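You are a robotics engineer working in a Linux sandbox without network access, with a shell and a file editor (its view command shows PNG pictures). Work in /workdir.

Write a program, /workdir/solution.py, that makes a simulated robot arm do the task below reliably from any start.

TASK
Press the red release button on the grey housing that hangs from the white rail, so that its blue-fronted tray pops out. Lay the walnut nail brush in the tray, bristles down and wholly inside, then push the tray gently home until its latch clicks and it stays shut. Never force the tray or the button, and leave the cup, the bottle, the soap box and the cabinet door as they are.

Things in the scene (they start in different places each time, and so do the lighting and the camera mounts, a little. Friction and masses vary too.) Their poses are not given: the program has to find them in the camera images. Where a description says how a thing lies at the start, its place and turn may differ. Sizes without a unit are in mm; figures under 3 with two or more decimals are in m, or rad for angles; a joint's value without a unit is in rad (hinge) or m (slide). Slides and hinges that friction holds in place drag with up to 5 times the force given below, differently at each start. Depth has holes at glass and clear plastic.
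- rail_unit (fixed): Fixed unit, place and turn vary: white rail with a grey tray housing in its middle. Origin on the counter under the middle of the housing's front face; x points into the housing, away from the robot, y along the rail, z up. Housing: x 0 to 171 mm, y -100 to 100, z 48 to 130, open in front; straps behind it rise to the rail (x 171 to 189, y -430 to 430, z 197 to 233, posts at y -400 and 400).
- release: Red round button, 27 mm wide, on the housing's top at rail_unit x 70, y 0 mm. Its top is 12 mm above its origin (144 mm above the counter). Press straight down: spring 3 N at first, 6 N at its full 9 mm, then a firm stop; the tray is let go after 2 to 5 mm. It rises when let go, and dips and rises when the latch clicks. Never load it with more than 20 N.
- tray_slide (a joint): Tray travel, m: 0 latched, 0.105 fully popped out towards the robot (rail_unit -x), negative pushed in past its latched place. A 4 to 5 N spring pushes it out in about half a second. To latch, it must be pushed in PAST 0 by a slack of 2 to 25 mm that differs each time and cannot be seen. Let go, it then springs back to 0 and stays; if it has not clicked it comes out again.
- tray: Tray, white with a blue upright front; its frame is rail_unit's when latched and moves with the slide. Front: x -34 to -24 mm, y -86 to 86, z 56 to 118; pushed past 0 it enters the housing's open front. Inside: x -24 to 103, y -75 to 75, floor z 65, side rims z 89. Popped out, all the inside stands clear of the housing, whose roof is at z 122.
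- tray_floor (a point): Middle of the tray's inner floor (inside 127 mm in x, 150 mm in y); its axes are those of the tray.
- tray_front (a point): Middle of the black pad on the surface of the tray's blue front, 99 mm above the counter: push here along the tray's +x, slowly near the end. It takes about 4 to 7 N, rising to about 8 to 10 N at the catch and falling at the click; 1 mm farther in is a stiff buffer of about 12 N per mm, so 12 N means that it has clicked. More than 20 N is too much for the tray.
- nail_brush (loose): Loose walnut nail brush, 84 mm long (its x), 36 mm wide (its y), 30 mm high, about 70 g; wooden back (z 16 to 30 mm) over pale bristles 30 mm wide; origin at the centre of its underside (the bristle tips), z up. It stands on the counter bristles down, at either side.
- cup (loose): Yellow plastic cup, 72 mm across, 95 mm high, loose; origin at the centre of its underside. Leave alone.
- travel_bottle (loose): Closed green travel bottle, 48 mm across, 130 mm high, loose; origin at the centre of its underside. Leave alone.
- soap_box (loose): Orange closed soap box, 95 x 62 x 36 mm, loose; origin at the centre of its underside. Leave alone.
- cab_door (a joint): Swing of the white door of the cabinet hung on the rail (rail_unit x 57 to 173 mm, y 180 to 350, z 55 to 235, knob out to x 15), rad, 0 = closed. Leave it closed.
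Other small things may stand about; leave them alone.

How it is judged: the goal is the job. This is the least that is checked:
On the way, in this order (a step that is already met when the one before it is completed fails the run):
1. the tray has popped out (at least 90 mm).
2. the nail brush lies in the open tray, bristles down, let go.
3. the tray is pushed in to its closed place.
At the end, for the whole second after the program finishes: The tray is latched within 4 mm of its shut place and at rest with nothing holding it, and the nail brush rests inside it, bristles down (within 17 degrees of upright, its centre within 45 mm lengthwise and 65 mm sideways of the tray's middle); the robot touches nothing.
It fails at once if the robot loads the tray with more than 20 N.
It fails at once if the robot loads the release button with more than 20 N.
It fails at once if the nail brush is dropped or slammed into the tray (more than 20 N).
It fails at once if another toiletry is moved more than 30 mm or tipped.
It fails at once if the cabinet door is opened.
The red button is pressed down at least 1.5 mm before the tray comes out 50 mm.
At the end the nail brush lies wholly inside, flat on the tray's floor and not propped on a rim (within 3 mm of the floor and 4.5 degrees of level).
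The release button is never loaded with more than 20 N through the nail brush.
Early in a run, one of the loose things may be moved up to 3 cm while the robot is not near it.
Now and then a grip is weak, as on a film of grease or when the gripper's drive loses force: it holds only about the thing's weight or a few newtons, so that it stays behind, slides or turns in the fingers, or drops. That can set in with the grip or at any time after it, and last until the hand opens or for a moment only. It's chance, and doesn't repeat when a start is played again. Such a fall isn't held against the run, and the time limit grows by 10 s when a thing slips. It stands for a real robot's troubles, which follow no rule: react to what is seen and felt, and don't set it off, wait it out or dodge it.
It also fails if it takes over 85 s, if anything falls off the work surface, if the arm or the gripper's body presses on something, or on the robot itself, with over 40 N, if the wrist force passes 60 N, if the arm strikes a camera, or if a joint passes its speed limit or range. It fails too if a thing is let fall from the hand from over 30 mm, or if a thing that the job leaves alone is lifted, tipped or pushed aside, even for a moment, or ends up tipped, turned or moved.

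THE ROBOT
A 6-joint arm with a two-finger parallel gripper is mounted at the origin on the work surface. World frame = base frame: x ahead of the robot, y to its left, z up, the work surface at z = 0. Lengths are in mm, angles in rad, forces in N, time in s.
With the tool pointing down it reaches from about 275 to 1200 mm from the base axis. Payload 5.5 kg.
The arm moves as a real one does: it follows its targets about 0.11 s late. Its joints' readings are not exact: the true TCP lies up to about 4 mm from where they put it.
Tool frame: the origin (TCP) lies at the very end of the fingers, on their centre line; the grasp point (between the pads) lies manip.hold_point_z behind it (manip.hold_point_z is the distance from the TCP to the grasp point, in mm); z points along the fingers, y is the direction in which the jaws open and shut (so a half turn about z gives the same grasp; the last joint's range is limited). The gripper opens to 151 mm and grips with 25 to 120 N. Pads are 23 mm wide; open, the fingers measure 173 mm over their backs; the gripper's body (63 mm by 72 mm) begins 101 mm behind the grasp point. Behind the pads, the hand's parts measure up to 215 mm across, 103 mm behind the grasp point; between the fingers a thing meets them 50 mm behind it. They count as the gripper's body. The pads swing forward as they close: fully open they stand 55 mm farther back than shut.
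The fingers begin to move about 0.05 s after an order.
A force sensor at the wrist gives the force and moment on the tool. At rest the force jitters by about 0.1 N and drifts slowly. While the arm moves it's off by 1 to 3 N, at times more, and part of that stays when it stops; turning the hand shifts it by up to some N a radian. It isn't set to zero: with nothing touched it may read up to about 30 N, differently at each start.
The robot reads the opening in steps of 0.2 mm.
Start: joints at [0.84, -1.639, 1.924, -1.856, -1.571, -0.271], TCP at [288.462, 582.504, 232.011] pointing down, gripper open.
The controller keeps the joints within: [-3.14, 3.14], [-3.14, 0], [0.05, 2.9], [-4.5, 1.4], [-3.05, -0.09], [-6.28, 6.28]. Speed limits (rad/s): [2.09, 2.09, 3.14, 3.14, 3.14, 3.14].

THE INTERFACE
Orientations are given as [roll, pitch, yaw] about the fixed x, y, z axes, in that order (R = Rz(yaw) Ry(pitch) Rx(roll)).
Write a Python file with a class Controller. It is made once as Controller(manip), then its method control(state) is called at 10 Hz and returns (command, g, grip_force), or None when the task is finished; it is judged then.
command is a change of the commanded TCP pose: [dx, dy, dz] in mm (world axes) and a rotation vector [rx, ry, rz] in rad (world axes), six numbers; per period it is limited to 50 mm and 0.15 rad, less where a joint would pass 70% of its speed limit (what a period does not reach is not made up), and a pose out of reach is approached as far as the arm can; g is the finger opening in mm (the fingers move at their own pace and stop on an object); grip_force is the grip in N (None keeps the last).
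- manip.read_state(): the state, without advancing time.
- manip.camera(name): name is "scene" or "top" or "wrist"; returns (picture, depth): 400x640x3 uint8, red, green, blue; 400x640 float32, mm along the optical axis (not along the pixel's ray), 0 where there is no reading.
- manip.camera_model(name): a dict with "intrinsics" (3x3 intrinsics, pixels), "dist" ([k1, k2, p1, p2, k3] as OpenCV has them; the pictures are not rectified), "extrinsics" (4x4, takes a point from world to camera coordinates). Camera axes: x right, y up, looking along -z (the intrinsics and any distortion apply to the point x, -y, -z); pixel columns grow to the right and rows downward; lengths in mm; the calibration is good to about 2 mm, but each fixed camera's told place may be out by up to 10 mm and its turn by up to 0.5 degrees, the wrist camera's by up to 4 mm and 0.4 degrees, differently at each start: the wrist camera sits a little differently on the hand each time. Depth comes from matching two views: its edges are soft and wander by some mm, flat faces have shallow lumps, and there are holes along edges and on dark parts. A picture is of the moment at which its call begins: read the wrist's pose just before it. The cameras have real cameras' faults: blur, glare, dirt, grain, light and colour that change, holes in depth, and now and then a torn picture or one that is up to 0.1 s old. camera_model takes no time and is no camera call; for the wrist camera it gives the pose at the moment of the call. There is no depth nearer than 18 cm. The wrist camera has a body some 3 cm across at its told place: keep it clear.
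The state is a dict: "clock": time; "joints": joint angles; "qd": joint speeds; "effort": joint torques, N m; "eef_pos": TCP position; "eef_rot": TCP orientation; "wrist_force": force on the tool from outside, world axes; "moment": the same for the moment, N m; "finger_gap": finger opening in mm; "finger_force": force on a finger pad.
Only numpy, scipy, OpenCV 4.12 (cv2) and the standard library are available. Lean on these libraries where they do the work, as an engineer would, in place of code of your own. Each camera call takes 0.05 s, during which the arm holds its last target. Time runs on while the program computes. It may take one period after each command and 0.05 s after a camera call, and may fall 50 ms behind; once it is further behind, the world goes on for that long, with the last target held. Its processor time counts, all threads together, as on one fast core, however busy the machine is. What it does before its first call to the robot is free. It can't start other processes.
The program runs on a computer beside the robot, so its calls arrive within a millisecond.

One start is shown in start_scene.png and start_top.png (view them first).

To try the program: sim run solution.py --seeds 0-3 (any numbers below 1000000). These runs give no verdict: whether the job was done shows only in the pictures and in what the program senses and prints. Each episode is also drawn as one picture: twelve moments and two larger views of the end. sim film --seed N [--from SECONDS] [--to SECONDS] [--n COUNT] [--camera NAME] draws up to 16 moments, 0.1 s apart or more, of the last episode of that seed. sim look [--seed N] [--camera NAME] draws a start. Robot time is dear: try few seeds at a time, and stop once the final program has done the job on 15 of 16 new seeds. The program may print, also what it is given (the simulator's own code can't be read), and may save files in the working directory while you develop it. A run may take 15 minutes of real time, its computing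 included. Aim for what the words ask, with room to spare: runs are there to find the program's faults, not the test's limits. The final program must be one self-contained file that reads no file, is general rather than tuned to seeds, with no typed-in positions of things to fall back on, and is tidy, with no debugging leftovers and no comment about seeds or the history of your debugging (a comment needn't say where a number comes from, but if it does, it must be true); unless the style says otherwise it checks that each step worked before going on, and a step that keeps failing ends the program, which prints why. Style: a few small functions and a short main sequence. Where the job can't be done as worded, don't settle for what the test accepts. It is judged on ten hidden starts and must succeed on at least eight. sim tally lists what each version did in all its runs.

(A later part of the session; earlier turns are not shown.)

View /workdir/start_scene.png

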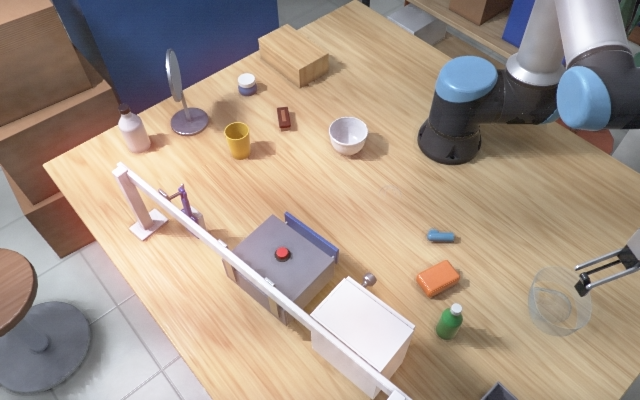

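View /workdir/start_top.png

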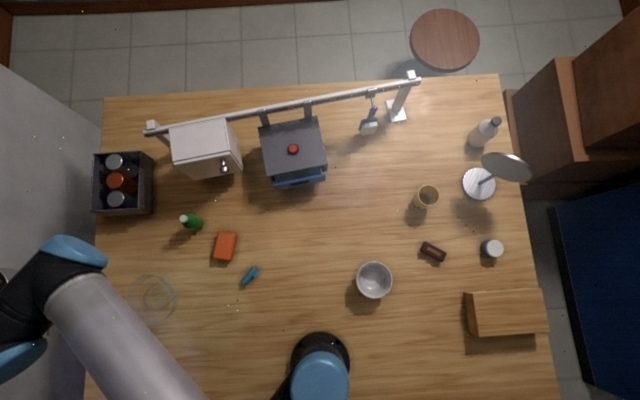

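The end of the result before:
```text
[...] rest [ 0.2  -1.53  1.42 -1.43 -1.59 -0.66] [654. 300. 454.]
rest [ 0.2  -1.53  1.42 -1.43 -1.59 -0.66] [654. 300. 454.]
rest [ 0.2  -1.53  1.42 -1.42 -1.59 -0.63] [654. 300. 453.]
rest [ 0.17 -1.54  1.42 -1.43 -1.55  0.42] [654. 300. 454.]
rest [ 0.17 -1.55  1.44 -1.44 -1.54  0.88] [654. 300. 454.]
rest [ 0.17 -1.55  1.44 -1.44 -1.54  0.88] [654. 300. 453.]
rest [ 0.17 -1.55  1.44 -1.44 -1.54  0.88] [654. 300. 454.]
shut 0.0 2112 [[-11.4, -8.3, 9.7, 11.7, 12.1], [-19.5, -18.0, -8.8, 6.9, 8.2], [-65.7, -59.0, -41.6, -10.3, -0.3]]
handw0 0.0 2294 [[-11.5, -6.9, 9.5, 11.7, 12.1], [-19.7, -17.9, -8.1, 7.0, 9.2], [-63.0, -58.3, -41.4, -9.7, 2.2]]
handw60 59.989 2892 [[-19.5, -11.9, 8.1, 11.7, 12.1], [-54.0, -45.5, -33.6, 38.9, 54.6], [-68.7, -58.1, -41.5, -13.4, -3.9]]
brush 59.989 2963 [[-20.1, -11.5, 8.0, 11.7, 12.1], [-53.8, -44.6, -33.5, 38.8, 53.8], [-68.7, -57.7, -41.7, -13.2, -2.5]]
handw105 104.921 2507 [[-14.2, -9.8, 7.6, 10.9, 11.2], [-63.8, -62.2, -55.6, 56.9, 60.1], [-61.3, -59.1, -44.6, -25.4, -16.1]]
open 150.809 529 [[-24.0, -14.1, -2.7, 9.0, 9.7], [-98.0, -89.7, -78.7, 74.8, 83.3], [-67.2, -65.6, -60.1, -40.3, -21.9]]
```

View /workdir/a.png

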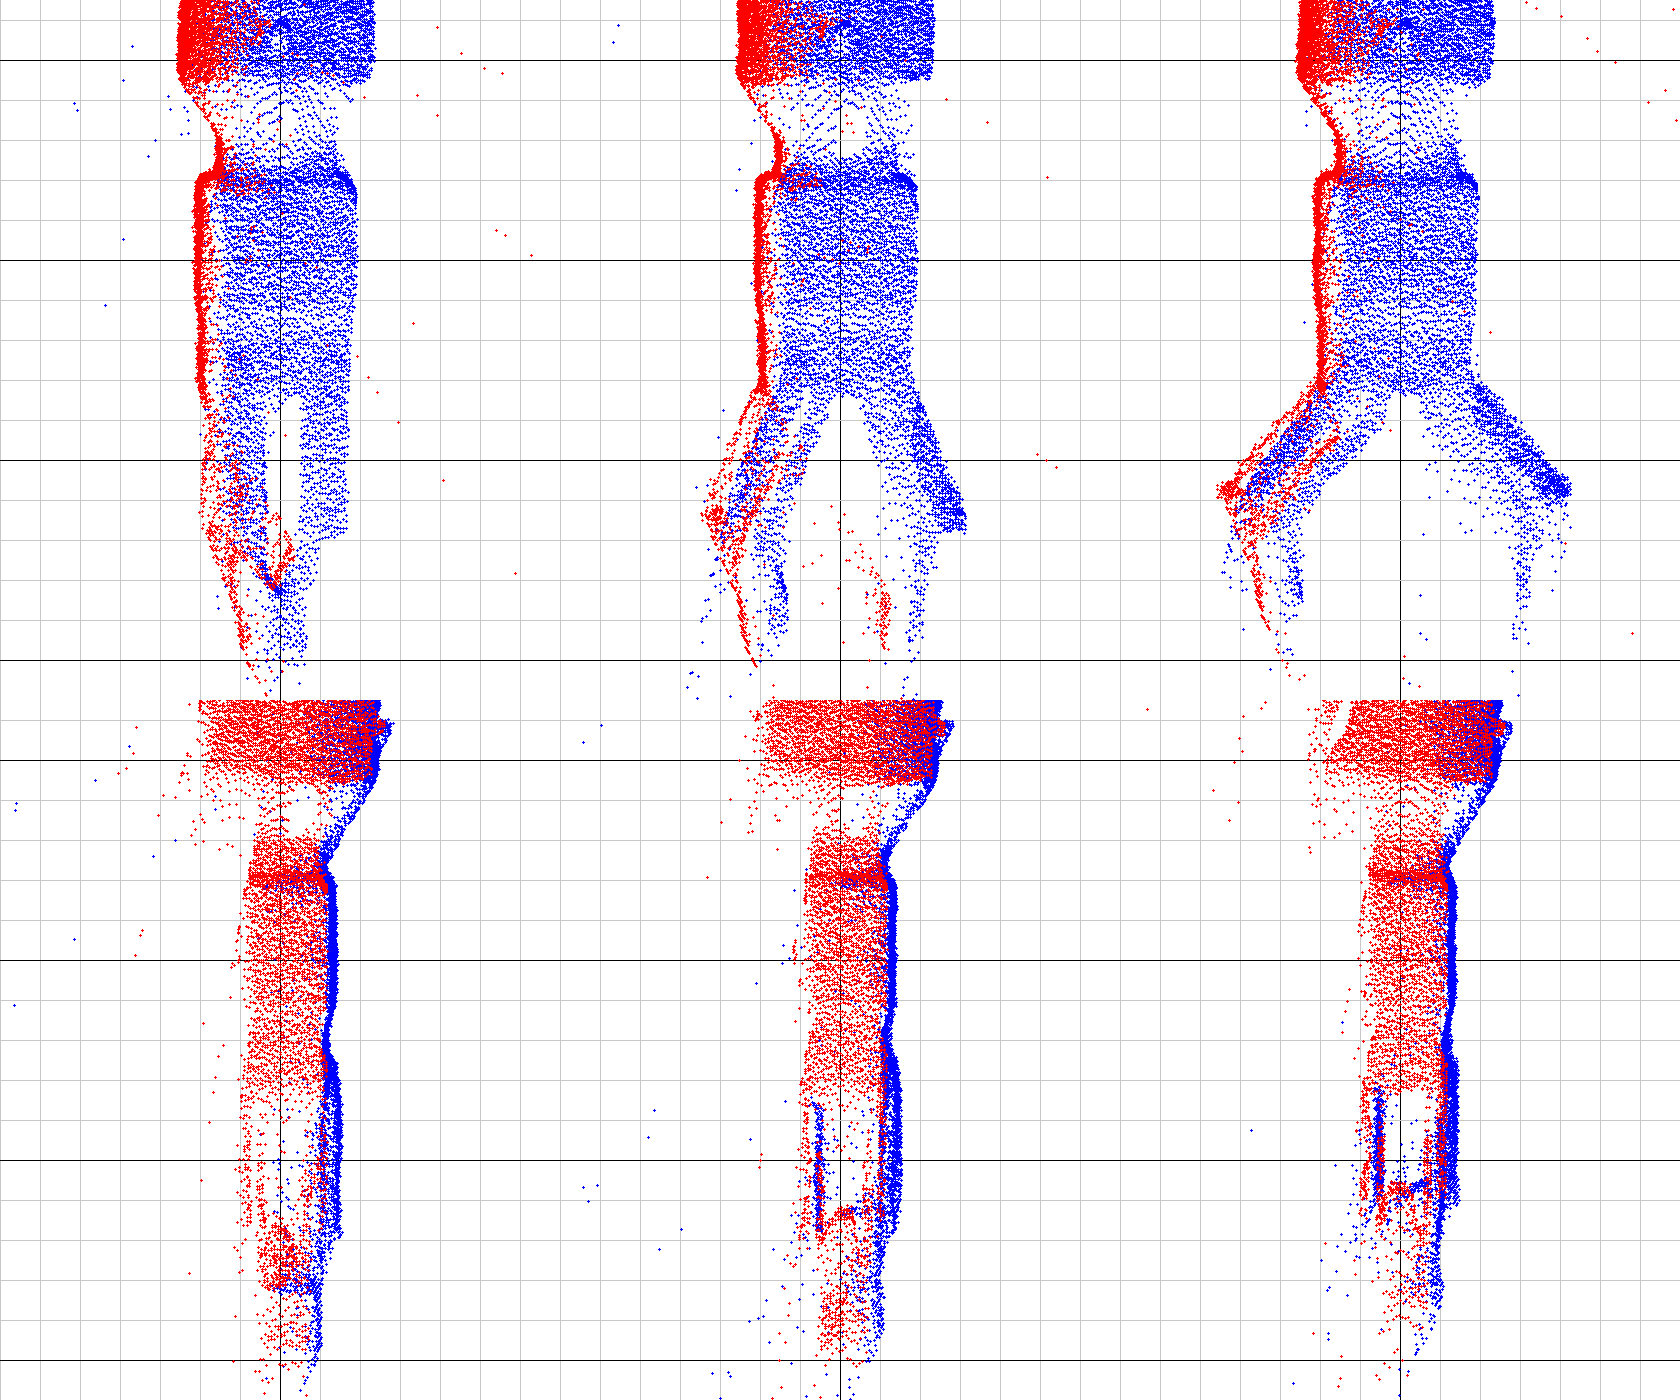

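```bash
cd /workdir; cat > solution.py <<'E'
"""Pop the tray out, lay the nail brush in it and push it home. Units: mm, rad, N, s."""
from collections import namedtuple

import cv2
import numpy as np
from scipy.spatial.transform import Rotation

PERIOD = 0.1
UP = np.array([0.0, 0.0, 1.0])
TRIES = 3

# The rail unit, in its own frame.
ROOF_Z, BUTTON_X, BUTTON_Z = 130, 70, 144
TRAVEL, PAD_X, PAD_Z, FRONT_Z = 105, -34, 99, 118
TRAY_X, TRAY_HALF, FLOOR_Z, RIM_Z = -65.5, np.array([63.5, 75]), 65, 89  # popped out
BRUSH_LENGTH, BRUSH_WIDTH, BRUSH_HEIGHT = 84, 36, 30

LOOK_Z = 260      # finger tips clear of the rail and the cabinet
CARRY_Z = 165     # a held brush clear of the bottle and the housing
GRIP_FORCE = 40
LINK = 79         # radius on which the pads swing
PUSH_TILT = 0.12  # only the finger tips' edge meets the tray
GIVE = 0.015      # mm per period and N by which the hand yields to a side load

Blob = namedtuple("Blob", "centre yaw length width points colours")


class Failed(Exception):
    """A step cannot be done."""


class Slipped(Exception):
    """The brush is no longer held as it was gripped."""


class Frame:
    """An upright coordinate frame."""

    def __init__(self, origin, yaw):
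        self.origin, self.yaw = np.asarray(origin, float), yaw
        self.axes = Rotation.from_euler("z", yaw).as_matrix()

    def world(self, x, y, z):
        return self.origin + self.axes @ [x, y, z]

    def local(self, points):
        return (points - self.origin) @ self.axes


class Robot:
    """Senses and motions. A motion is a generator that yields one command per period."""

    def __init__(self, manip):
        self.manip = manip
        self.rays = {name: pixel_rays(manip.camera_model(name)) for name in ("top", "scene", "wrist")}
        self.pos, self.rot = self.pose()
        self.yaw, self.tilt = self.rot.as_euler("xyz")[2], 0.0
        self.gap = self.read("finger_gap")
        self.held_width = None

    def read(self, key):
        return self.manip.read_state()[key]

    def pose(self):
        return np.array(self.read("eef_pos")), Rotation.from_euler("xyz", self.read("eef_rot"))

    def look(self, camera):
        """A picture and its world points (NaN in holes), from the median of three depth images."""
        to_world = np.linalg.inv(self.manip.camera_model(camera)["extrinsics"]).astype(np.float32)
        pictures, depths = zip(*(self.manip.camera(camera) for _ in range(3)))
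        _, median, largest = np.sort(depths, axis=0)
        depth = np.where(median > 0, median, largest)
        depth[depth == 0] = np.nan
        return pictures[-1], cv2.transform(self.rays[camera] * depth[..., None], to_world[:3])

    def step(self, pos):
        if self.held_width and self.read("finger_gap") < self.held_width - 8:
            raise Slipped("the brush left the fingers")
        rot = Rotation.from_euler("xyz", [np.pi, -self.tilt, self.yaw])
        command = np.r_[pos - self.pos, (rot * self.rot.inv()).as_rotvec()]
        self.pos, self.rot = pos, rot
        yield command, self.gap, GRIP_FORCE

    def wait(self, seconds):
        for _ in range(round(seconds / PERIOD)):
            yield from self.step(self.pos)

    def move(self, pos, yaw=None, tilt=0.0, speed=250):
        """Go smoothly along a straight line and settle, making up what the arm cut short."""
        goal = np.r_[pos, self.yaw if yaw is None else yaw, tilt]
        for _ in range(TRIES):
            start = np.r_[self.pos, self.yaw, self.tilt]
            way = goal - start
            seconds = max(np.linalg.norm(way[:3]) / speed, np.linalg.norm(way[3:]) / 0.9)
            for phase in np.linspace(0, np.pi, int(seconds / PERIOD) + 4)[1:]:
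                now = start + way * (1 - np.cos(phase)) / 2
                self.yaw, self.tilt = now[3:]
                yield from self.step(now[:3])
            yield from self.wait(0.3)
            if np.linalg.norm(self.pose()[0] - pos) < 1.5:
                return
            yield from self.wait(0.3)
            self.pos, self.rot = self.pose()
        raise Failed(f"the arm does not reach {np.round(pos)}")

    def rise(self, z):
        yield from self.move(np.r_[self.pos[:2], z])

    def fingers(self, gap):
        """Order an opening and wait until the fingers stand still."""
        self.gap, self.held_width = gap, None
        yield from self.wait(0.2)
        for _ in range(20):
            before = self.read("finger_gap")
            yield from self.wait(PERIOD)
            if abs(self.read("finger_gap") - before) < 0.5:
                return

    def tare(self):
        """The force reading at rest."""
        readings = []
        for _ in range(3):
            yield from self.wait(PERIOD)
            readings.append(self.read("wrist_force"))
        return np.mean(readings, axis=0)

    def feel(self, direction, distance, speed, limit, zero):
        """Advance, yielding to side loads. On meeting `limit`, ease off and return the place."""
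        count = max(1, int(np.ceil(distance / (speed * PERIOD))))
        stride = direction * max(distance, 0) / count
        for _ in range(count):
            load = self.read("wrist_force") - zero
            if -load @ direction > limit:
                place = self.pose()[0]
                yield from self.step(self.pos - stride)
                return place
            yield from self.step(self.pos + stride + GIVE * (load - direction * (load @ direction)))
        return None


# ---------------------------------------------------------------- seeing

def pixel_rays(model):
    pixels = np.dstack(np.meshgrid(np.arange(640.0), np.arange(400.0))).reshape(-1, 1, 2)
    x, y = cv2.undistortPoints(pixels, model["intrinsics"], model["dist"]).reshape(-1, 2).T
    return np.c_[x, -y, -np.ones_like(x)].reshape(400, 640, 3).astype(np.float32)


def fit_plane(points):
    """(a, b, c) of z = a x + b y + c, leaving out stray points."""
    terms = np.c_[points[:, :2], np.ones(len(points))]
    keep = np.ones(len(points), bool)
    for _ in range(4):
        plane = np.linalg.lstsq(terms[keep], points[keep, 2], rcond=None)[0]
        error = abs(terms @ plane - points[:, 2])
        keep = error <= 2.5 * np.median(error)
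    return plane


def survey(robot, camera):
    """A picture and its points, with heights taken from the counter as this camera sees it."""
    picture, points = robot.look(camera)
    counter = points[::6, ::6][abs(points[::6, ::6, 2]) < 22]
    if len(counter) > 100:
        a, b, c = fit_plane(counter)
        points[..., 2] -= a * points[..., 0] + b * points[..., 1] + c
    return picture, points


def solid(mask):
    """The mask without specks and thin streaks."""
    filled = cv2.medianBlur(mask.astype(np.uint8), 3)
    return cv2.morphologyEx(filled, cv2.MORPH_OPEN, np.ones((3, 3), np.uint8)) > 0


def blobs(picture, points, mask):
    """Each connected patch of the mask, with its outline seen from above."""
    count, labels = cv2.connectedComponents(solid(mask).astype(np.uint8))
    labels, points, colours = labels[mask], points[mask], picture[mask]
    for label in np.flatnonzero(np.bincount(labels, minlength=count)[1:] > 40) + 1:
        own = labels == label
        centre, (a, b), degrees = cv2.minAreaRect(np.float32(points[own, :2]))
        yaw = np.radians(degrees if a > b else degrees + 90)
        yield Blob(np.array(centre), yaw, max(a, b), min(a, b), points[own], colours[own].astype(float))


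def nearest_yaw(yaw, wanted):
    """`yaw`, give or take half turns, as near as possible to `wanted`."""
    return wanted + (yaw - wanted + np.pi / 2) % np.pi - np.pi / 2


def see_housing(picture, points):
    """The rail unit's frame, from the housing's roof and the button on it, or None."""
    for roof in blobs(picture, points, abs(points[..., 2] - ROOF_Z) < 7):
        if not (180 < roof.length < 220 and 130 < roof.width < 190):
            continue
        near = np.linalg.norm(points[..., :2] - roof.centre, axis=2) < 50
        red = picture[..., 0] > 1.5 * picture[..., 1:].max(axis=2) + 10
        button = points[near & red & (abs(points[..., 2] - BUTTON_Z) < 10)]
        if len(button) >= 8:
            yaw = nearest_yaw(roof.yaw + np.pi / 2, np.arctan2(*roof.centre[::-1]))
            at_button = Frame([*button[:, :2].mean(axis=0), 0], yaw)
            return Frame(at_button.world(-BUTTON_X, 0, 0), yaw)
    return None


def see_travel(robot, unit):
    """How far the tray is out, from the top edge of its front; NaN if that is not in sight."""
    points = survey(robot, "wrist")[1]
    x, y, _ = unit.local(points[abs(points[..., 2] - FRONT_Z) < 4]).T
    edge = x[(x > -170) & (x < -10) & (abs(abs(y) - 55) < 25)]
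    return PAD_X + 5 - np.median(edge) if len(edge) > 50 else np.nan


def see_brushes(picture, points, unit, tolerance):
    """Brush-sized walnut things on the counter or in the open tray, the likeliest first."""
    x, y, _ = np.moveaxis(unit.local(points), 2, 0)
    dx, dy = abs(x - TRAY_X) - TRAY_HALF[0], abs(y) - TRAY_HALF[1]
    lowest = np.select([(dx < -5) & (dy < -5), (dx < -5) & (dy < 14), (dx < 20) & (dy < 20)],
                       [FLOOR_Z + 14, RIM_Z + 5, np.inf], 14)
    found = []
    for blob in blobs(picture, points, (points[..., 2] > lowest) & (points[..., 2] < lowest + 40)):
        misfit = max(abs(blob.length - BRUSH_LENGTH), 2 * abs(blob.width - BRUSH_WIDTH))
        red, green, blue = np.percentile(blob.colours, 25, axis=0)
        if misfit < tolerance and red > 1.1 * green and red > 1.2 * blue:
            found.append((misfit, blob))
    return [blob for _, blob in sorted(found, key=lambda entry: entry[0])]


def lies_in_tray(brush, unit):
    """Whether the brush is wholly inside the tray and flat on its floor."""
    top = brush.points[brush.points[:, 2] > np.median(brush.points[:, 2]) - 6]
    a, b, c = fit_plane(top)
    height = np.dot([a, b], brush.centre) + c - FLOOR_Z
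    inside = (abs(unit.local(top)[:, :2] - [TRAY_X, 0]) < TRAY_HALF).all()
    return inside and abs(height - BRUSH_HEIGHT) < 3.5 and np.hypot(a, b) < np.radians(4)


def see_in_hand(robot):
    """The wrist camera's points in the tool frame."""
    pos, rot = robot.pose()
    return (robot.look("wrist")[1] - pos) @ rot.as_matrix()


def has_shifted(robot, gripped):
    """Whether what lay between the fingers in the view `gripped` has since moved in them."""
    x, y, z = np.moveaxis(gripped, 2, 0)
    brush = (abs(x) < 55) & (abs(y) < robot.held_width / 2 - 5) & (z > -45) & (z < -pad_setback(robot.held_width) - 10)
    change = abs(see_in_hand(robot)[brush, 2] - z[brush])
    return np.count_nonzero(change < 2.5) <= 0.8 * np.count_nonzero(np.isfinite(change))


# ---------------------------------------------------------------- choosing the grasp

def pad_setback(gap):
    """How far the pads' ends stand behind the TCP at this opening."""
    return LINK - np.sqrt(LINK ** 2 - (gap / 2) ** 2)


def clearance(hand, gap, obstacles):
    """Least distance from the obstacles to the open hand as it comes straight down."""
    points, tip = hand.local(obstacles), pad_setback(gap)
    parts = [((0, 0), (12, gap / 2 + 13), tip),       # centre, half size, lowest point: pads
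             ((0, 0), (12, gap / 2 + 26), tip + 22),  # fingers
             ((0, 0), (27, gap / 2 + 35), tip + 52),  # links
             ((90, -23), (25, 25), 200),              # camera
             ((0, 0), (55, 55), 280)]                 # wrist
    return min(np.linalg.norm(np.c_[abs(points[:, :2] - centre) - half, low - points[:, 2]].clip(0), axis=1)
               .min(initial=np.inf) for centre, half, low in parts)


def plan_grasp(brush, obstacles, unit):
    """Hand frame, brush size between the pads and opening: across the brush if there is room."""
    outline = abs(Frame([*brush.centre, 0], brush.yaw).local(obstacles)[:, :2])
    obstacles = obstacles[(outline > [brush.length / 2 + 6, brush.width / 2 + 6]).any(axis=1)
                          & (outline.max(axis=1) < 200)]
    pad_z = unit.origin[2] + np.median(brush.points[:, 2]) - 20
    options = []
    for play in (22, 14):
        for flip in (False, True):
            for size, turn in ((BRUSH_WIDTH, 0), (BRUSH_LENGTH, np.pi / 2)):
                yaw = nearest_yaw(brush.yaw + turn, unit.yaw)
                yaw -= flip * np.copysign(np.pi, yaw - unit.yaw)
                hand = Frame([*brush.centre, pad_z - pad_setback(size)], yaw)
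                room = min(clearance(hand, size + play, obstacles), 16)
                options.append((room - len(options) / 2, hand, size, size + play))
    room, *grasp = max(options, key=lambda option: option[0])
    if room <= 0:
        raise Failed("there is no room for the fingers beside the brush")
    return grasp


# ---------------------------------------------------------------- the steps

def find_unit(robot):
    """The rail unit's frame: roughly from a fixed camera, then closely from the wrist."""
    for camera in ("top", "scene") * TRIES:
        rough = see_housing(*survey(robot, camera))
        if rough:
            yield from robot.move(rough.world(40, 0, LOOK_Z + 40), rough.yaw)
            unit = see_housing(*survey(robot, "wrist"))
            if unit:
                return unit
    raise Failed("the housing and its button are not in sight")


def open_tray(robot, unit):
    """Press the button short of its stop. The touch also sets the height of the unit's frame."""
    robot.gap = 0
    for depth in (6.5, 7.0, 7.5):
        yield from robot.move(unit.world(BUTTON_X, 0, BUTTON_Z + 8), unit.yaw, speed=120)
        zero = yield from robot.tare()
        touch = yield from robot.feel(-UP, 15, 5, 1.5, zero)
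        if touch is not None:
            yield from robot.feel(-UP, robot.pos[2] - touch[2] + depth, 3, 9, zero)
            yield from robot.wait(0.3)
        yield from robot.rise(CARRY_Z + 20)
        yield from look_at(robot, unit.world(TRAY_X, 0, 0), unit)
        if see_travel(robot, unit) > 95:
            if touch is not None:
                unit.origin[2] = touch[2] - BUTTON_Z
            return
    raise Failed("the tray does not pop out")


def look_at(robot, spot, unit):
    """Hover so that the wrist camera sees the spot ahead of the fingers."""
    yield from robot.move(np.r_[spot[:2] - 40 * unit.axes[:2, 0], LOOK_Z], unit.yaw)


def brush_spots(robot, unit):
    """Where the fixed cameras see what may be the brush."""
    return [blob.centre for camera in ("top", "scene")
            for blob in see_brushes(*survey(robot, camera), unit, 30)[:2]]


def find_brush(robot, unit, spots):
    """The brush and the points around it, seen from close by; tries the given spots first."""
    spots = list(spots)
    for _ in range(2 * TRIES):
        if not spots:
            yield from look_at(robot, unit.world(BUTTON_X, 0, 0), unit)
            spots = brush_spots(robot, unit) or [unit.world(TRAY_X, 0, 0)]
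        spot = spots.pop(0)
        yield from look_at(robot, spot, unit)
        picture, points = survey(robot, "wrist")
        for brush in see_brushes(picture, points, unit, 25)[:1]:
            if np.linalg.norm(brush.centre - spot[:2]) < 45:
                return brush, points[solid(points[..., 2] > 8) & (points[..., 2] < LOOK_Z - 15)][::3]
            spots.insert(0, brush.centre)
    raise Failed("the brush is not in sight")


def pick(robot, hand, size, opening):
    """Grip the brush and lift it a little. Returns the view of it as it was gripped."""
    robot.gap = opening
    yield from robot.move(np.r_[hand.origin[:2], LOOK_Z], hand.yaw)
    yield from robot.move(hand.origin, speed=180)
    yield from robot.fingers(0)
    if abs(robot.read("finger_gap") - size) > 5:
        raise Slipped("the fingers missed the brush")
    robot.held_width = size
    gripped = see_in_hand(robot)
    yield from robot.move(hand.world(0, 0, 12), speed=60)
    if has_shifted(robot, gripped):
        raise Slipped("the brush did not follow the hand")
    return gripped


def lay(robot, unit, gripped, reach):
    """Carry the brush, whose underside is `reach` below the TCP, to the tray and set it down by feel."""
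    x, y, _ = unit.local(robot.pos)
    yield from robot.rise(CARRY_Z)
    if x > TRAY_X:
        yield from robot.move(unit.world(TRAY_X, y, CARRY_Z))
    yield from robot.move(unit.world(TRAY_X, 0, CARRY_Z), unit.yaw)
    for above in (32, 18, 6):
        yield from robot.move(unit.world(TRAY_X, 0, FLOOR_Z + reach + above), speed=100)
        if has_shifted(robot, gripped):
            break
    zero = yield from robot.tare()
    yield from robot.feel(-UP, above + 6, 3, 2, zero)


def stow_brush(robot, unit, spots, tall):
    for attempt in range(TRIES + 2):
        brush, obstacles = yield from find_brush(robot, unit, spots)
        if lies_in_tray(brush, unit):
            return
        hand, size, opening = plan_grasp(brush, np.r_[obstacles, tall], unit)
        try:
            gripped = yield from pick(robot, hand, size, opening)
            yield from lay(robot, unit, gripped, BRUSH_HEIGHT - 20 - pad_setback(size))
        except Slipped as why:
            print(f"Looking for the brush again: {why}.")
        yield from robot.fingers(opening)
        spots = [robot.pos]
        yield from robot.rise(LOOK_Z)
    raise Failed("the brush does not end up flat in the tray")


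def close_tray(robot, unit):
    """Push the front in until the buffer behind the latch is felt, then see that the tray stays."""
    inward = unit.axes[:, 0]
    tips_x = PAD_X - 11.5  # the TCP's x when the fingers touch the latched tray
    robot.gap = 0
    yield from robot.move(unit.world(tips_x - TRAVEL - 20, 0, CARRY_Z), unit.yaw, PUSH_TILT)
    travel = TRAVEL
    for limit in (11.5, 12.5, 13.5):
        yield from robot.move(unit.world(tips_x - travel - 14, 0, PAD_Z - 2), tilt=PUSH_TILT, speed=100)
        if limit == 11.5:
            zero = yield from robot.tare()
        for until, speed in ((travel - 8, 15), (14, 35), (4, 10), (-34, 2.5)):
            distance = tips_x - until - unit.local(robot.pos)[0]
            if (yield from robot.feel(inward, distance, speed, limit, zero)) is not None:
                break
        yield from robot.move(unit.world(tips_x - 30, 0, PAD_Z - 2), tilt=PUSH_TILT, speed=35)
        travel = see_travel(robot, unit)
        if abs(travel) < 10:
            yield from robot.rise(CARRY_Z + 40)
            return
        travel = 16
    raise Failed("the tray does not latch")


def job(robot):
    points = survey(robot, "top")[1]
    tall = points[solid(abs(points[..., 2] - 245) < 100) & np.isfinite(points[..., 2])]
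    unit = yield from find_unit(robot)
    spots = brush_spots(robot, unit)
    yield from open_tray(robot, unit)
    yield from stow_brush(robot, unit, spots, tall)
    yield from close_tray(robot, unit)
    print("Done: the brush is in the tray and the tray is latched.")


class Controller:
    def __init__(self, manip):
        self.commands = job(Robot(manip))

    def control(self, state):
        try:
            return next(self.commands, None)
        except Failed as why:
            print(f"Stopped: {why}.")
            return None
E
cat > hooks.py <<'E'

# ---- development logging ----
import pickle, os, time, inspect
LOG=[]; SHOTS=[]; EV=[]
def _ev(*a):
    print('%.1f'%RB[0].read('clock'),*a)
RB=[None]
_look=Robot.look
def look(self,c):
    r=_look(self,c); SHOTS.append((self.read('clock'),c,inspect.currentframe().f_back.f_back.f_code.co_name,r[0],r[1].astype(np.float32).copy(),self.manip.read_state())); return r
Robot.look=look
_feel=Robot.feel
def feel(self,d,dist,speed,limit,zero):
    n=len(LOG); r=yield from _feel(self,d,dist,speed,limit,zero)
    F=np.array([s['wrist_force'] for s in LOG[n:]])-zero
    FE.append((n,len(LOG),d,zero))
    _ev('feel',round(dist,1),speed,'hit' if r is not None else '-','n',len(F),'maxF %.1f'%np.linalg.norm(F,axis=1).max(),'along %.1f'%(-F@d).max(),'pos',(UN[0].local(self.pose()[0])).round(1))
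    return r
FE=[]; UN=[None]
Robot.feel=feel
def _wrap(name,fmt):
    f=globals()[name]
    def g(*a,**k):
        r=f(*a,**k); fmt(r,a); return r
    globals()[name]=g
def _h(r,a):
    if r: UN[0]=r
    _ev('housing',r and (r.origin.round(1),round(np.degrees(r.yaw),2)))
_wrap('see_housing',_h)
_wrap('see_travel',lambda r,a:_ev('travel %.1f'%r))
_wrap('see_brushes',lambda r,a:_ev('brushes',[(UN[0].local(np.r_[b.centre,0])[:2].round().tolist(),int(np.degrees(b.yaw-UN[0].yaw)),round(b.length),round(b.width),round(float(np.median(b.points[:,2])),1)) for b in r]))
_wrap('has_shifted',lambda r,a:r and _ev('SHIFTED'))
_wrap('plan_grasp',lambda r,a:_ev('grasp',r[0].origin.round(1),round(np.degrees(r[0].yaw)),r[1:]))
_C=Controller
class Controller(_C):
    def __init__(s,m):
        RB[0]=Robot(m); s.commands=job(RB[0])
    def control(s,st):
        LOG.append(st)
        if 'inject' in globals(): inject(RB[0],st)
        try: r=_C.control(s,st)
        except Exception:
            import traceback; print(traceback.format_exc()); r=None
        if r is None:
            n='/workdir/ex/r%d_%d.pkl'%(int(time.time())%100000,os.getpid()); print(n)
            pickle.dump((LOG,SHOTS,FE,UN[0] and (UN[0].origin,UN[0].yaw)),open(n,'wb'))
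        return r
E
cat solution.py hooks.py > dev.py; sim run dev.py --seeds 0-2
```

```text
seed 0: ran (52.75 s, 0.05 s of it while the program computed)
  peaks (forces smoothed over 0.04 s; joint_speed as a share of its limit): {'wrist_N': 14.19, 'joint_speed': 0.33}
  printed:
    0.3 housing (array([587.9, -17.1,   0. ]), np.float64(-9.3))
    3.8 housing (array([581.4, -18.6,   0. ]), np.float64(-8.26))
    4.0 brushes [([-60.0, 344.0], 72, 88, 40, 27.3)]
    4.1 brushes [([-74.0, 340.0], 67, 87, 42, 26.9), ([-13.0, -382.0], 137, 66, 27, 33.0)]
    8.1 feel 15 5 hit n 19 maxF 3.5 along 3.1 pos [ 70.    0.  143.3]
    10.3 feel 6.4 3 - n 22 maxF 4.7 along 4.6 pos [ 6.980e+01 -1.000e-01  1.378e+02]
    12.8 travel 104.9
    14.8 brushes [([-69.0, 337.0], 70, 86, 37, 29.9), ([-53.0, 636.0], 14, 60, 40, 43.2)]
    14.8 grasp [561.3 324.9  -2.6] -27 [84, 106]
    27.8 feel 12 3 hit n 21 maxF 4.8 along 4.6 pos [-65.4   0.1  63.2]
    30.3 brushes [([-65.0, 0.0], 90, 84, 37, 95.0)]
    34.3 feel 22.0 15 - n 15 maxF 6.0 along 4.7 pos [-144.3    0.    97. ]
    36.7 feel 83.0 35 - n 24 maxF 6.3 along 6.0 pos [-63.9  -0.3  97. ]
    37.7 feel 10.0 10 - n 10 maxF 6.6 along 6.6 pos [-51.3  -0.5  97.1]
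    48.3 feel 38.0 2.5 hit n 106 maxF 14.3 along 13.3 pos [-24.7  -0.5  97.1]
    50.5 travel 0.5
    Done: the brush is in the tray and the tray is latched.
    /workdir/ex/r20289_5093.pkl
seed 1: ran (50.34 s, 0.24 s of it while the program computed)
  peaks (forces smoothed over 0.04 s; joint_speed as a share of its limit): {'wrist_N': 12.74, 'joint_speed': 0.39}
  printed:
    0.4 housing (array([522.7,  68. ,   0. ]), np.float64(7.16))
    3.5 housing (array([524.5,  58.4,   0. ]), np.float64(7.69))
    3.7 brushes [([-122.0, 352.0], 4, 84, 44, 29.3)]
    3.8 brushes [([-106.0, 336.0], 5, 110, 34, 28.5)]
    7.8 feel 15 5 hit n 19 maxF 3.7 along 3.4 pos [ 70.   -0.  143.3]
    10.0 feel 6.4 3 - n 22 maxF 4.8 along 4.7 pos [ 69.8   0.  137.7]
    12.5 travel 104.4
    14.6 brushes [([-122.0, 336.0], 7, 88, 37, 30.0)]
    14.6 grasp [358.9 375.5   7.5] 15 [36, 58]
    27.3 feel 12 3 hit n 21 maxF 7.4 along 7.1 pos [-65.3  -0.1  73.4]
    29.8 brushes [([-66.0, 3.0], 0, 86, 38, 95.0), ([-275.0, -190.0], 109, 87, 31, 42.7)]
    33.8 feel 22.0 15 - n 15 maxF 6.0 along 5.0 pos [-144.4   -0.    96.9]
    36.2 feel 83.0 35 - n 24 maxF 6.1 along 6.0 pos [-63.8  -0.3  97. ]
    37.3 feel 10.0 10 - n 11 maxF 6.8 along 6.6 pos [-51.2  -0.4  97. ]
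    45.9 feel 38.0 2.5 hit n 86 maxF 13.0 along 12.1 pos [-29.4  -0.5  97. ]
    48.0 travel 0.4
    Done: the brush is in the tray and the tray is latched.
    /workdir/ex/r20286_5096.pkl
seed 2: stopped at 62.11 s: the program stopped with an error, or used up its computing time (62.11 s, 0.11 s of it while the program computed)
  peaks (forces smoothed over 0.04 s; joint_speed as a share of its limit): {'wrist_N': 13.06, 'joint_speed': 0.55}
  printed:
    Traceback (most recent call last):
      File "/workdir/dev.py", line 492, in control
        pickle.dump((LOG,SHOTS,FE,UN[0] and (UN[0].origin,UN[0].yaw)),open(n,'wb'))
        ~~~~~~~~~~~^^^^^^^^^^^^^^^^^^^^^^^^^^^^^^^^^^^^^^^^^^^^^^^^^^^^^^^^^^^^^^^^
    OSError: [Errno 27] File too large
    0.4 housing (array([527.1,  65.3,   0. ]), np.float64(-5.45))
    3.4 housing (array([520.8,  60.2,   0. ]), np.float64(-7.31))
    3.6 brushes [([19.0, -416.0], 181, 88, 40, 28.3)]
    3.8 brushes [([-202.0, 458.0], 96, 61, 32, 33.9)]
    7.8 feel 15 5 hit n 19 maxF 3.1 along 2.9 pos [ 70.1  -0.  143.3]
    10.0 feel 6.4 3 - n 22 maxF 4.4 along 4.2 pos [ 6.990e+01 -1.000e-01  1.377e+02]
    12.4 travel 103.9
    14.8 brushes [([5.0, -420.0], 184, 86, 38, 30.1)]
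    14.8 grasp [ 472.3 -357.    -2.4] -92 [84, 106]
    30.2 feel 12 3 hit n 21 maxF 6.6 along 6.4 pos [-65.1   0.   63.4]
    32.8 brushes [([-215.0, -261.0], 131, 89, 36, 42.0), ([-71.0, -2.0], 90, 87, 39, 95.1)]
    34.7 brushes []
    37.0 brushes [([-60.0, 17.0], 94, 60, 43, 95.8)]
    37.1 brushes [([-74.0, 1.0], 89, 98, 48, 93.0), ([-202.0, 462.0], 101, 60, 33, 32.9)]
    38.4 brushes [([-69.0, -2.0], 88, 85, 40, 95.2), ([-215.0, -259.0], 127, 93, 35, 43.0)]
    42.4 feel 22.0 15 - n 15 maxF 5.8 along 4.5 pos [-144.3    0.    97. ]
    44.8 feel 83.0 35 - n 24 maxF 6.2 along 6.2 pos [-63.9   0.1  97.1]
    45.8 feel 10.0 10 - n 10 maxF 6.5 along 6.5 pos [-51.3   0.1  97. ]
    58.8 feel 38.0 2.5 hit n 130 maxF 13.3 along 12.3 pos [-18.7   0.2  97.1]
    61.1 travel 0.0
    Done: the brush is in the tray and the tray is latched.
    /workdir/ex/r20310_5092.pkl
seed 0 drawn, picture: /workdir/pics/film_12_0.png
seed 1 drawn, picture: /workdir/pics/film_12_1.png
seed 2 drawn, picture: /workdir/pics/film_12_2.png
3 run
```

View /workdir/pics/film_12_2.png

```bash
cd /workdir; ls -la ex; cat > show.py <<'E'
import pickle,sys,cv2,numpy as np
log,shots,fe,un=pickle.load(open(sys.argv[1],'rb'))
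lo,hi=float(sys.argv[2]),float(sys.argv[3])
ims=[]
for t,c,fn,im,P,st in shots:
    if not lo<=t<=hi: continue
    if im.ndim==1: im=cv2.imdecode(im,1)
    P=P.astype(np.float32)
    h=cv2.applyColorMap(np.clip(np.nan_to_num(P[...,2]+10)*(255/150),0,255).astype(np.uint8),cv2.COLORMAP_TURBO);h[np.isnan(P[...,2])]=0
    x=np.hstack([im[...,::-1],h]); cv2.putText(x,'%.1f %s %s'%(t,c,fn),(5,20),0,.6,(0,255,255),2); ims.append(x)
cv2.imwrite('a.png',np.vstack(ims[:5]))
E
python3 show.py ex/r20289_5093.pkl 14 24.5
python3 - <<'E'
import pickle,numpy as np
for f in ('r20289_5093','r20286_5096'):
    log,shots,fe,un=pickle.load(open('/workdir/ex/%s.pkl'%f,'rb'))
    a,b,d,z=fe[-1]; print([round(-(s['wrist_force']-z)@d,1).item() for s in log[a:b+3]])
    a,b,d,z=fe[2]; print([round(-(s['wrist_force']-z)@d,1).item() for s in log[a:b+8]])
    print([(round(s['clock'],1),round(s['finger_gap'],1),round(s['finger_force'],1)) for s in log if 16<s['clock']<21])
E
```

View /workdir/a.png

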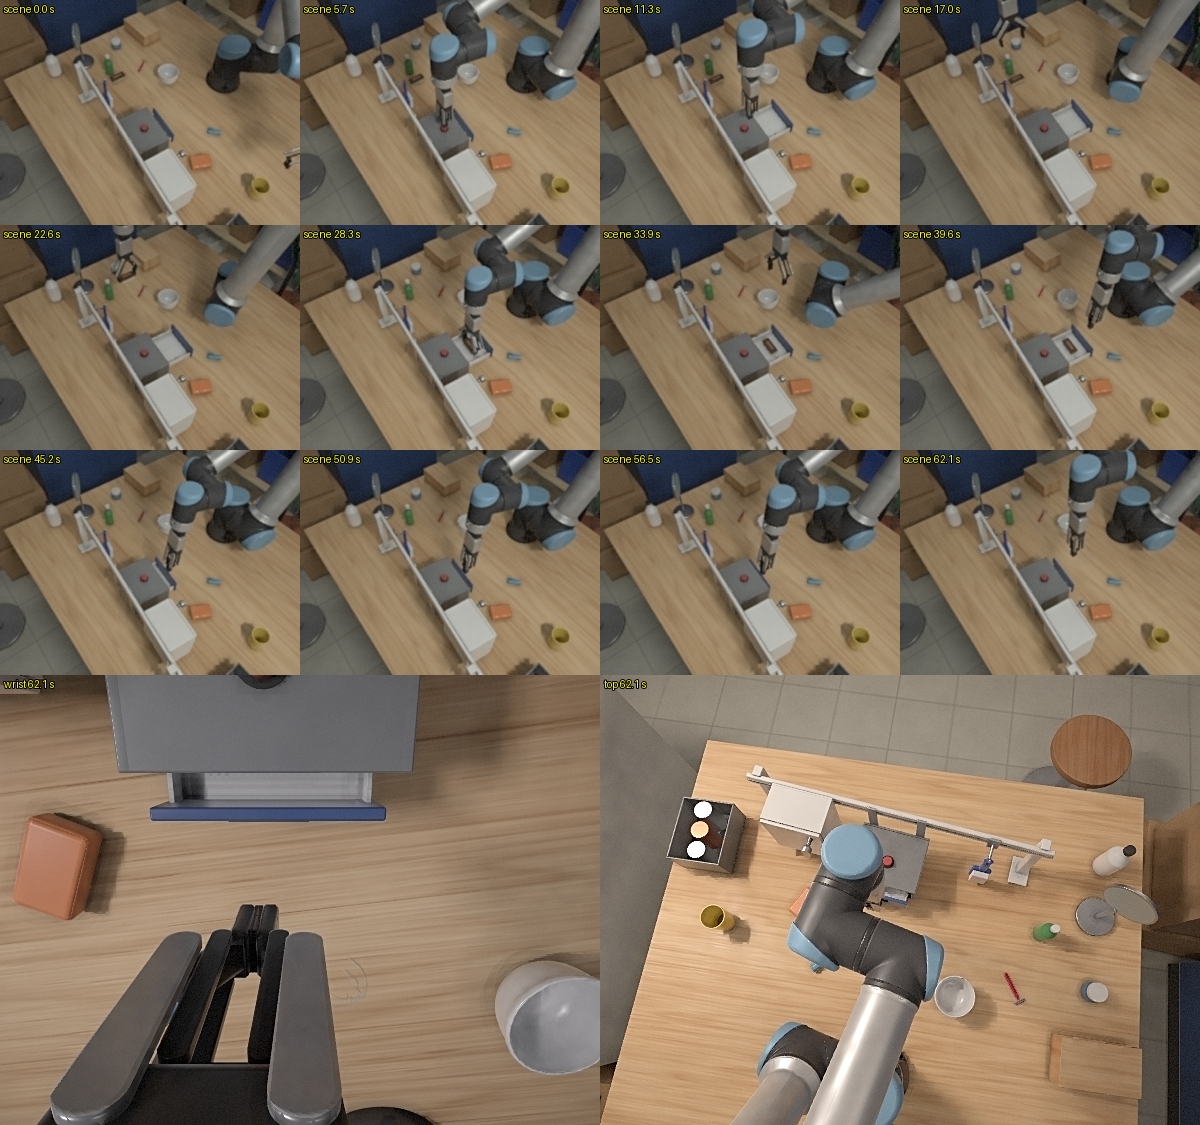

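```text
total 208060
drwxr-xr-x 2 agent agent     4096 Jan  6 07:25 .
drwxr-xr-x 5 agent agent     4096 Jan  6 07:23 ..
-rw-r--r-- 1 agent agent 37909029 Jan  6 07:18 e1_3192.pkl
-rw-r--r-- 1 agent agent 54004131 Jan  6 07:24 r20286_5096.pkl
-rw-r--r-- 1 agent agent 54017158 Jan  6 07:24 r20289_5093.pkl
-rw-r--r-- 1 agent agent 67108864 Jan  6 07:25 r20310_5092.pkl
[6.4, 6.6, 6.2, 6.3, 6.2, 6.1, 6.3, 6.1, 6.4, 6.1, 6.1, 6.2, 6.4, 6.4, 6.6, 6.5, 6.4, 6.6, 6.4, 6.3, 6.6, 6.2, 6.3, 6.6, 6.3, 6.6, 6.3, 6.4, 6.4, 6.3, 6.5, 6.4, 6.7, 6.7, 6.5, 6.3, 6.3, 6.5, 6.3, 6.3, 6.4, 6.4, 6.3, 6.4, 6.5, 6.3, 7.4, 8.1, 8.1, 7.9, 8.0, 8.2, 8.2, 8.2, 8.5, 8.3, 8.3, 8.4, 8.9, 8.9, 9.1, 9.1, 8.9, 8.9, 8.9, 8.6, 8.1, 7.5, 7.2, 7.1, 6.6, 6.3, 5.7, 5.8, 5.6, 6.0, 5.9, 6.0, 5.7, 6.0, 6.0, 5.7, 5.7, 5.7, 4.9, 4.6, 5.7, 6.1, 5.6, 5.7, 5.7, 5.5, 5.7, 5.6, 5.7, 5.8, 5.8, 5.7, 5.7, 6.1, 7.6, 8.7, 10.3, 11.4, 12.7, 13.3, 11.2, 7.8, 4.2]
[0.2, 0.0, 0.2, 0.3, 0.1, 0.2, 0.1, 0.0, -0.2, 0.0, 0.0, 0.1, -0.1, 0.1, 0.0, -0.3, -0.2, 0.1, 0.0, 3.9, 4.6, 1.0, 1.3, 1.0, 0.5, -0.3, -1.2, -1.0, -1.2]
[(16.1, 105.9, 0.0), (16.2, 105.9, 0.0), (16.3, 105.9, 0.0), (16.4, 105.9, 0.0), (16.5, 105.9, 0.0), (16.6, 105.9, 0.0), (16.7, 105.9, 0.0), (16.8, 105.9, 0.0), (16.9, 105.9, 0.0), (17.0, 105.9, 0.0), (17.1, 105.9, 0.0), (17.2, 105.9, 0.0), (17.3, 105.9, 0.0), (17.4, 105.9, 0.0), (17.5, 105.9, 0.0), (17.6, 105.9, 0.0), (17.7, 105.9, 0.0), (17.8, 99.7, 0.0), (17.9, 83.9, 5.1), (18.0, 82.9, 46.7), (18.1, 82.9, 46.7), (18.4, 82.9, 46.3), (18.4, 82.9, 46.3), (18.6, 82.9, 46.3), (18.6, 82.9, 46.3), (18.8, 82.9, 46.3), (18.9, 82.9, 46.3), (18.9, 82.9, 46.3), (19.2, 82.9, 46.3), (19.3, 82.9, 46.4), (19.4, 82.9, 46.4), (19.5, 82.9, 46.4), (19.6, 82.9, 46.4), (19.7, 82.9, 46.4), (19.8, 82.9, 46.4), (19.9, 82.9, 46.3), (20.0, 82.9, 46.3), (20.1, 82.9, 46.4), (20.2, 82.9, 46.4), (20.3, 82.9, 46.4), (20.4, 82.9, 46.4), (20.5, 82.9, 46.4), (20.6, 82.9, 46.4), (20.7, 82.9, 46.4), (20.8, 82.9, 46.4), (20.9, 82.9, 46.4)]
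[6.4, 6.3, 6.1, 6.4, 6.3, 6.6, 6.7, 6.5, 6.2, 6.3, 6.4, 6.0, 6.4, 6.5, 6.4, 6.6, 6.1, 6.6, 6.5, 6.3, 6.5, 6.5, 6.5, 6.6, 6.5, 6.6, 6.5, 6.9, 8.1, 8.3, 8.5, 8.4, 8.2, 8.3, 8.5, 8.5, 8.5, 8.7, 8.7, 8.5, 8.7, 9.1, 9.0, 9.1, 9.1, 9.1, 8.8, 8.5, 8.1, 7.4, 7.3, 6.7, 6.4, 6.1, 6.0, 6.1, 6.0, 6.1, 6.2, 6.1, 6.2, 6.1, 5.8, 5.9, 5.4, 5.2, 5.0, 5.7, 5.8, 5.5, 5.5, 5.8, 5.6, 5.6, 5.5, 5.7, 5.6, 5.6, 6.1, 5.8, 5.8, 7.1, 8.4, 10.1, 11.7, 12.1, 10.1, 6.6, 4.5]
[0.2, 0.1, -0.2, 0.0, -0.1, -0.3, -0.1, 0.2, 0.1, -0.2, -0.1, -0.1, -0.3, -0.1, 0.3, 0.2, 0.1, -0.0, 0.0, 6.5, 7.1, 0.8, 0.8, 0.7, 0.9, 0.4, -1.0, -0.8, 0.1]
[(16.0, 58.1, 0.0), (16.1, 58.1, 0.0), (16.2, 58.1, 0.0), (16.3, 58.1, 0.0), (16.4, 58.1, 0.0), (16.5, 58.1, 0.0), (16.6, 58.1, 0.0), (16.7, 58.1, 0.0), (16.8, 58.1, 0.0), (16.9, 58.1, 0.0), (17.0, 58.1, 0.0), (17.1, 58.1, 0.0), (17.2, 58.1, 0.0), (17.3, 58.1, 0.0), (17.4, 51.6, 0.0), (17.5, 35.9, 3.9), (17.6, 34.4, 41.6), (17.7, 34.4, 41.6), (18.0, 34.2, 40.9), (18.1, 34.2, 40.9), (18.2, 34.2, 40.9), (18.3, 34.2, 40.9), (18.4, 34.2, 40.9), (18.5, 34.2, 40.9), (18.6, 34.2, 40.9), (18.7, 34.2, 40.9), (18.9, 34.2, 40.9), (19.0, 34.2, 40.9), (19.1, 34.2, 40.9), (19.2, 34.2, 40.9), (19.3, 34.2, 40.9), (19.4, 34.2, 40.9), (19.5, 34.2, 40.9), (19.6, 34.2, 40.9), (19.7, 34.2, 40.9), (19.8, 34.2, 40.9), (19.9, 34.2, 40.9), (20.0, 34.2, 40.9), (20.1, 34.2, 40.9), (20.2, 34.2, 40.9), (20.3, 34.2, 40.9), (20.4, 34.2, 40.9), (20.5, 34.2, 40.9), (20.6, 34.2, 40.9), (20.7, 34.2, 40.9), (20.8, 34.2, 40.9), (20.9, 34.2, 40.9)]
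```

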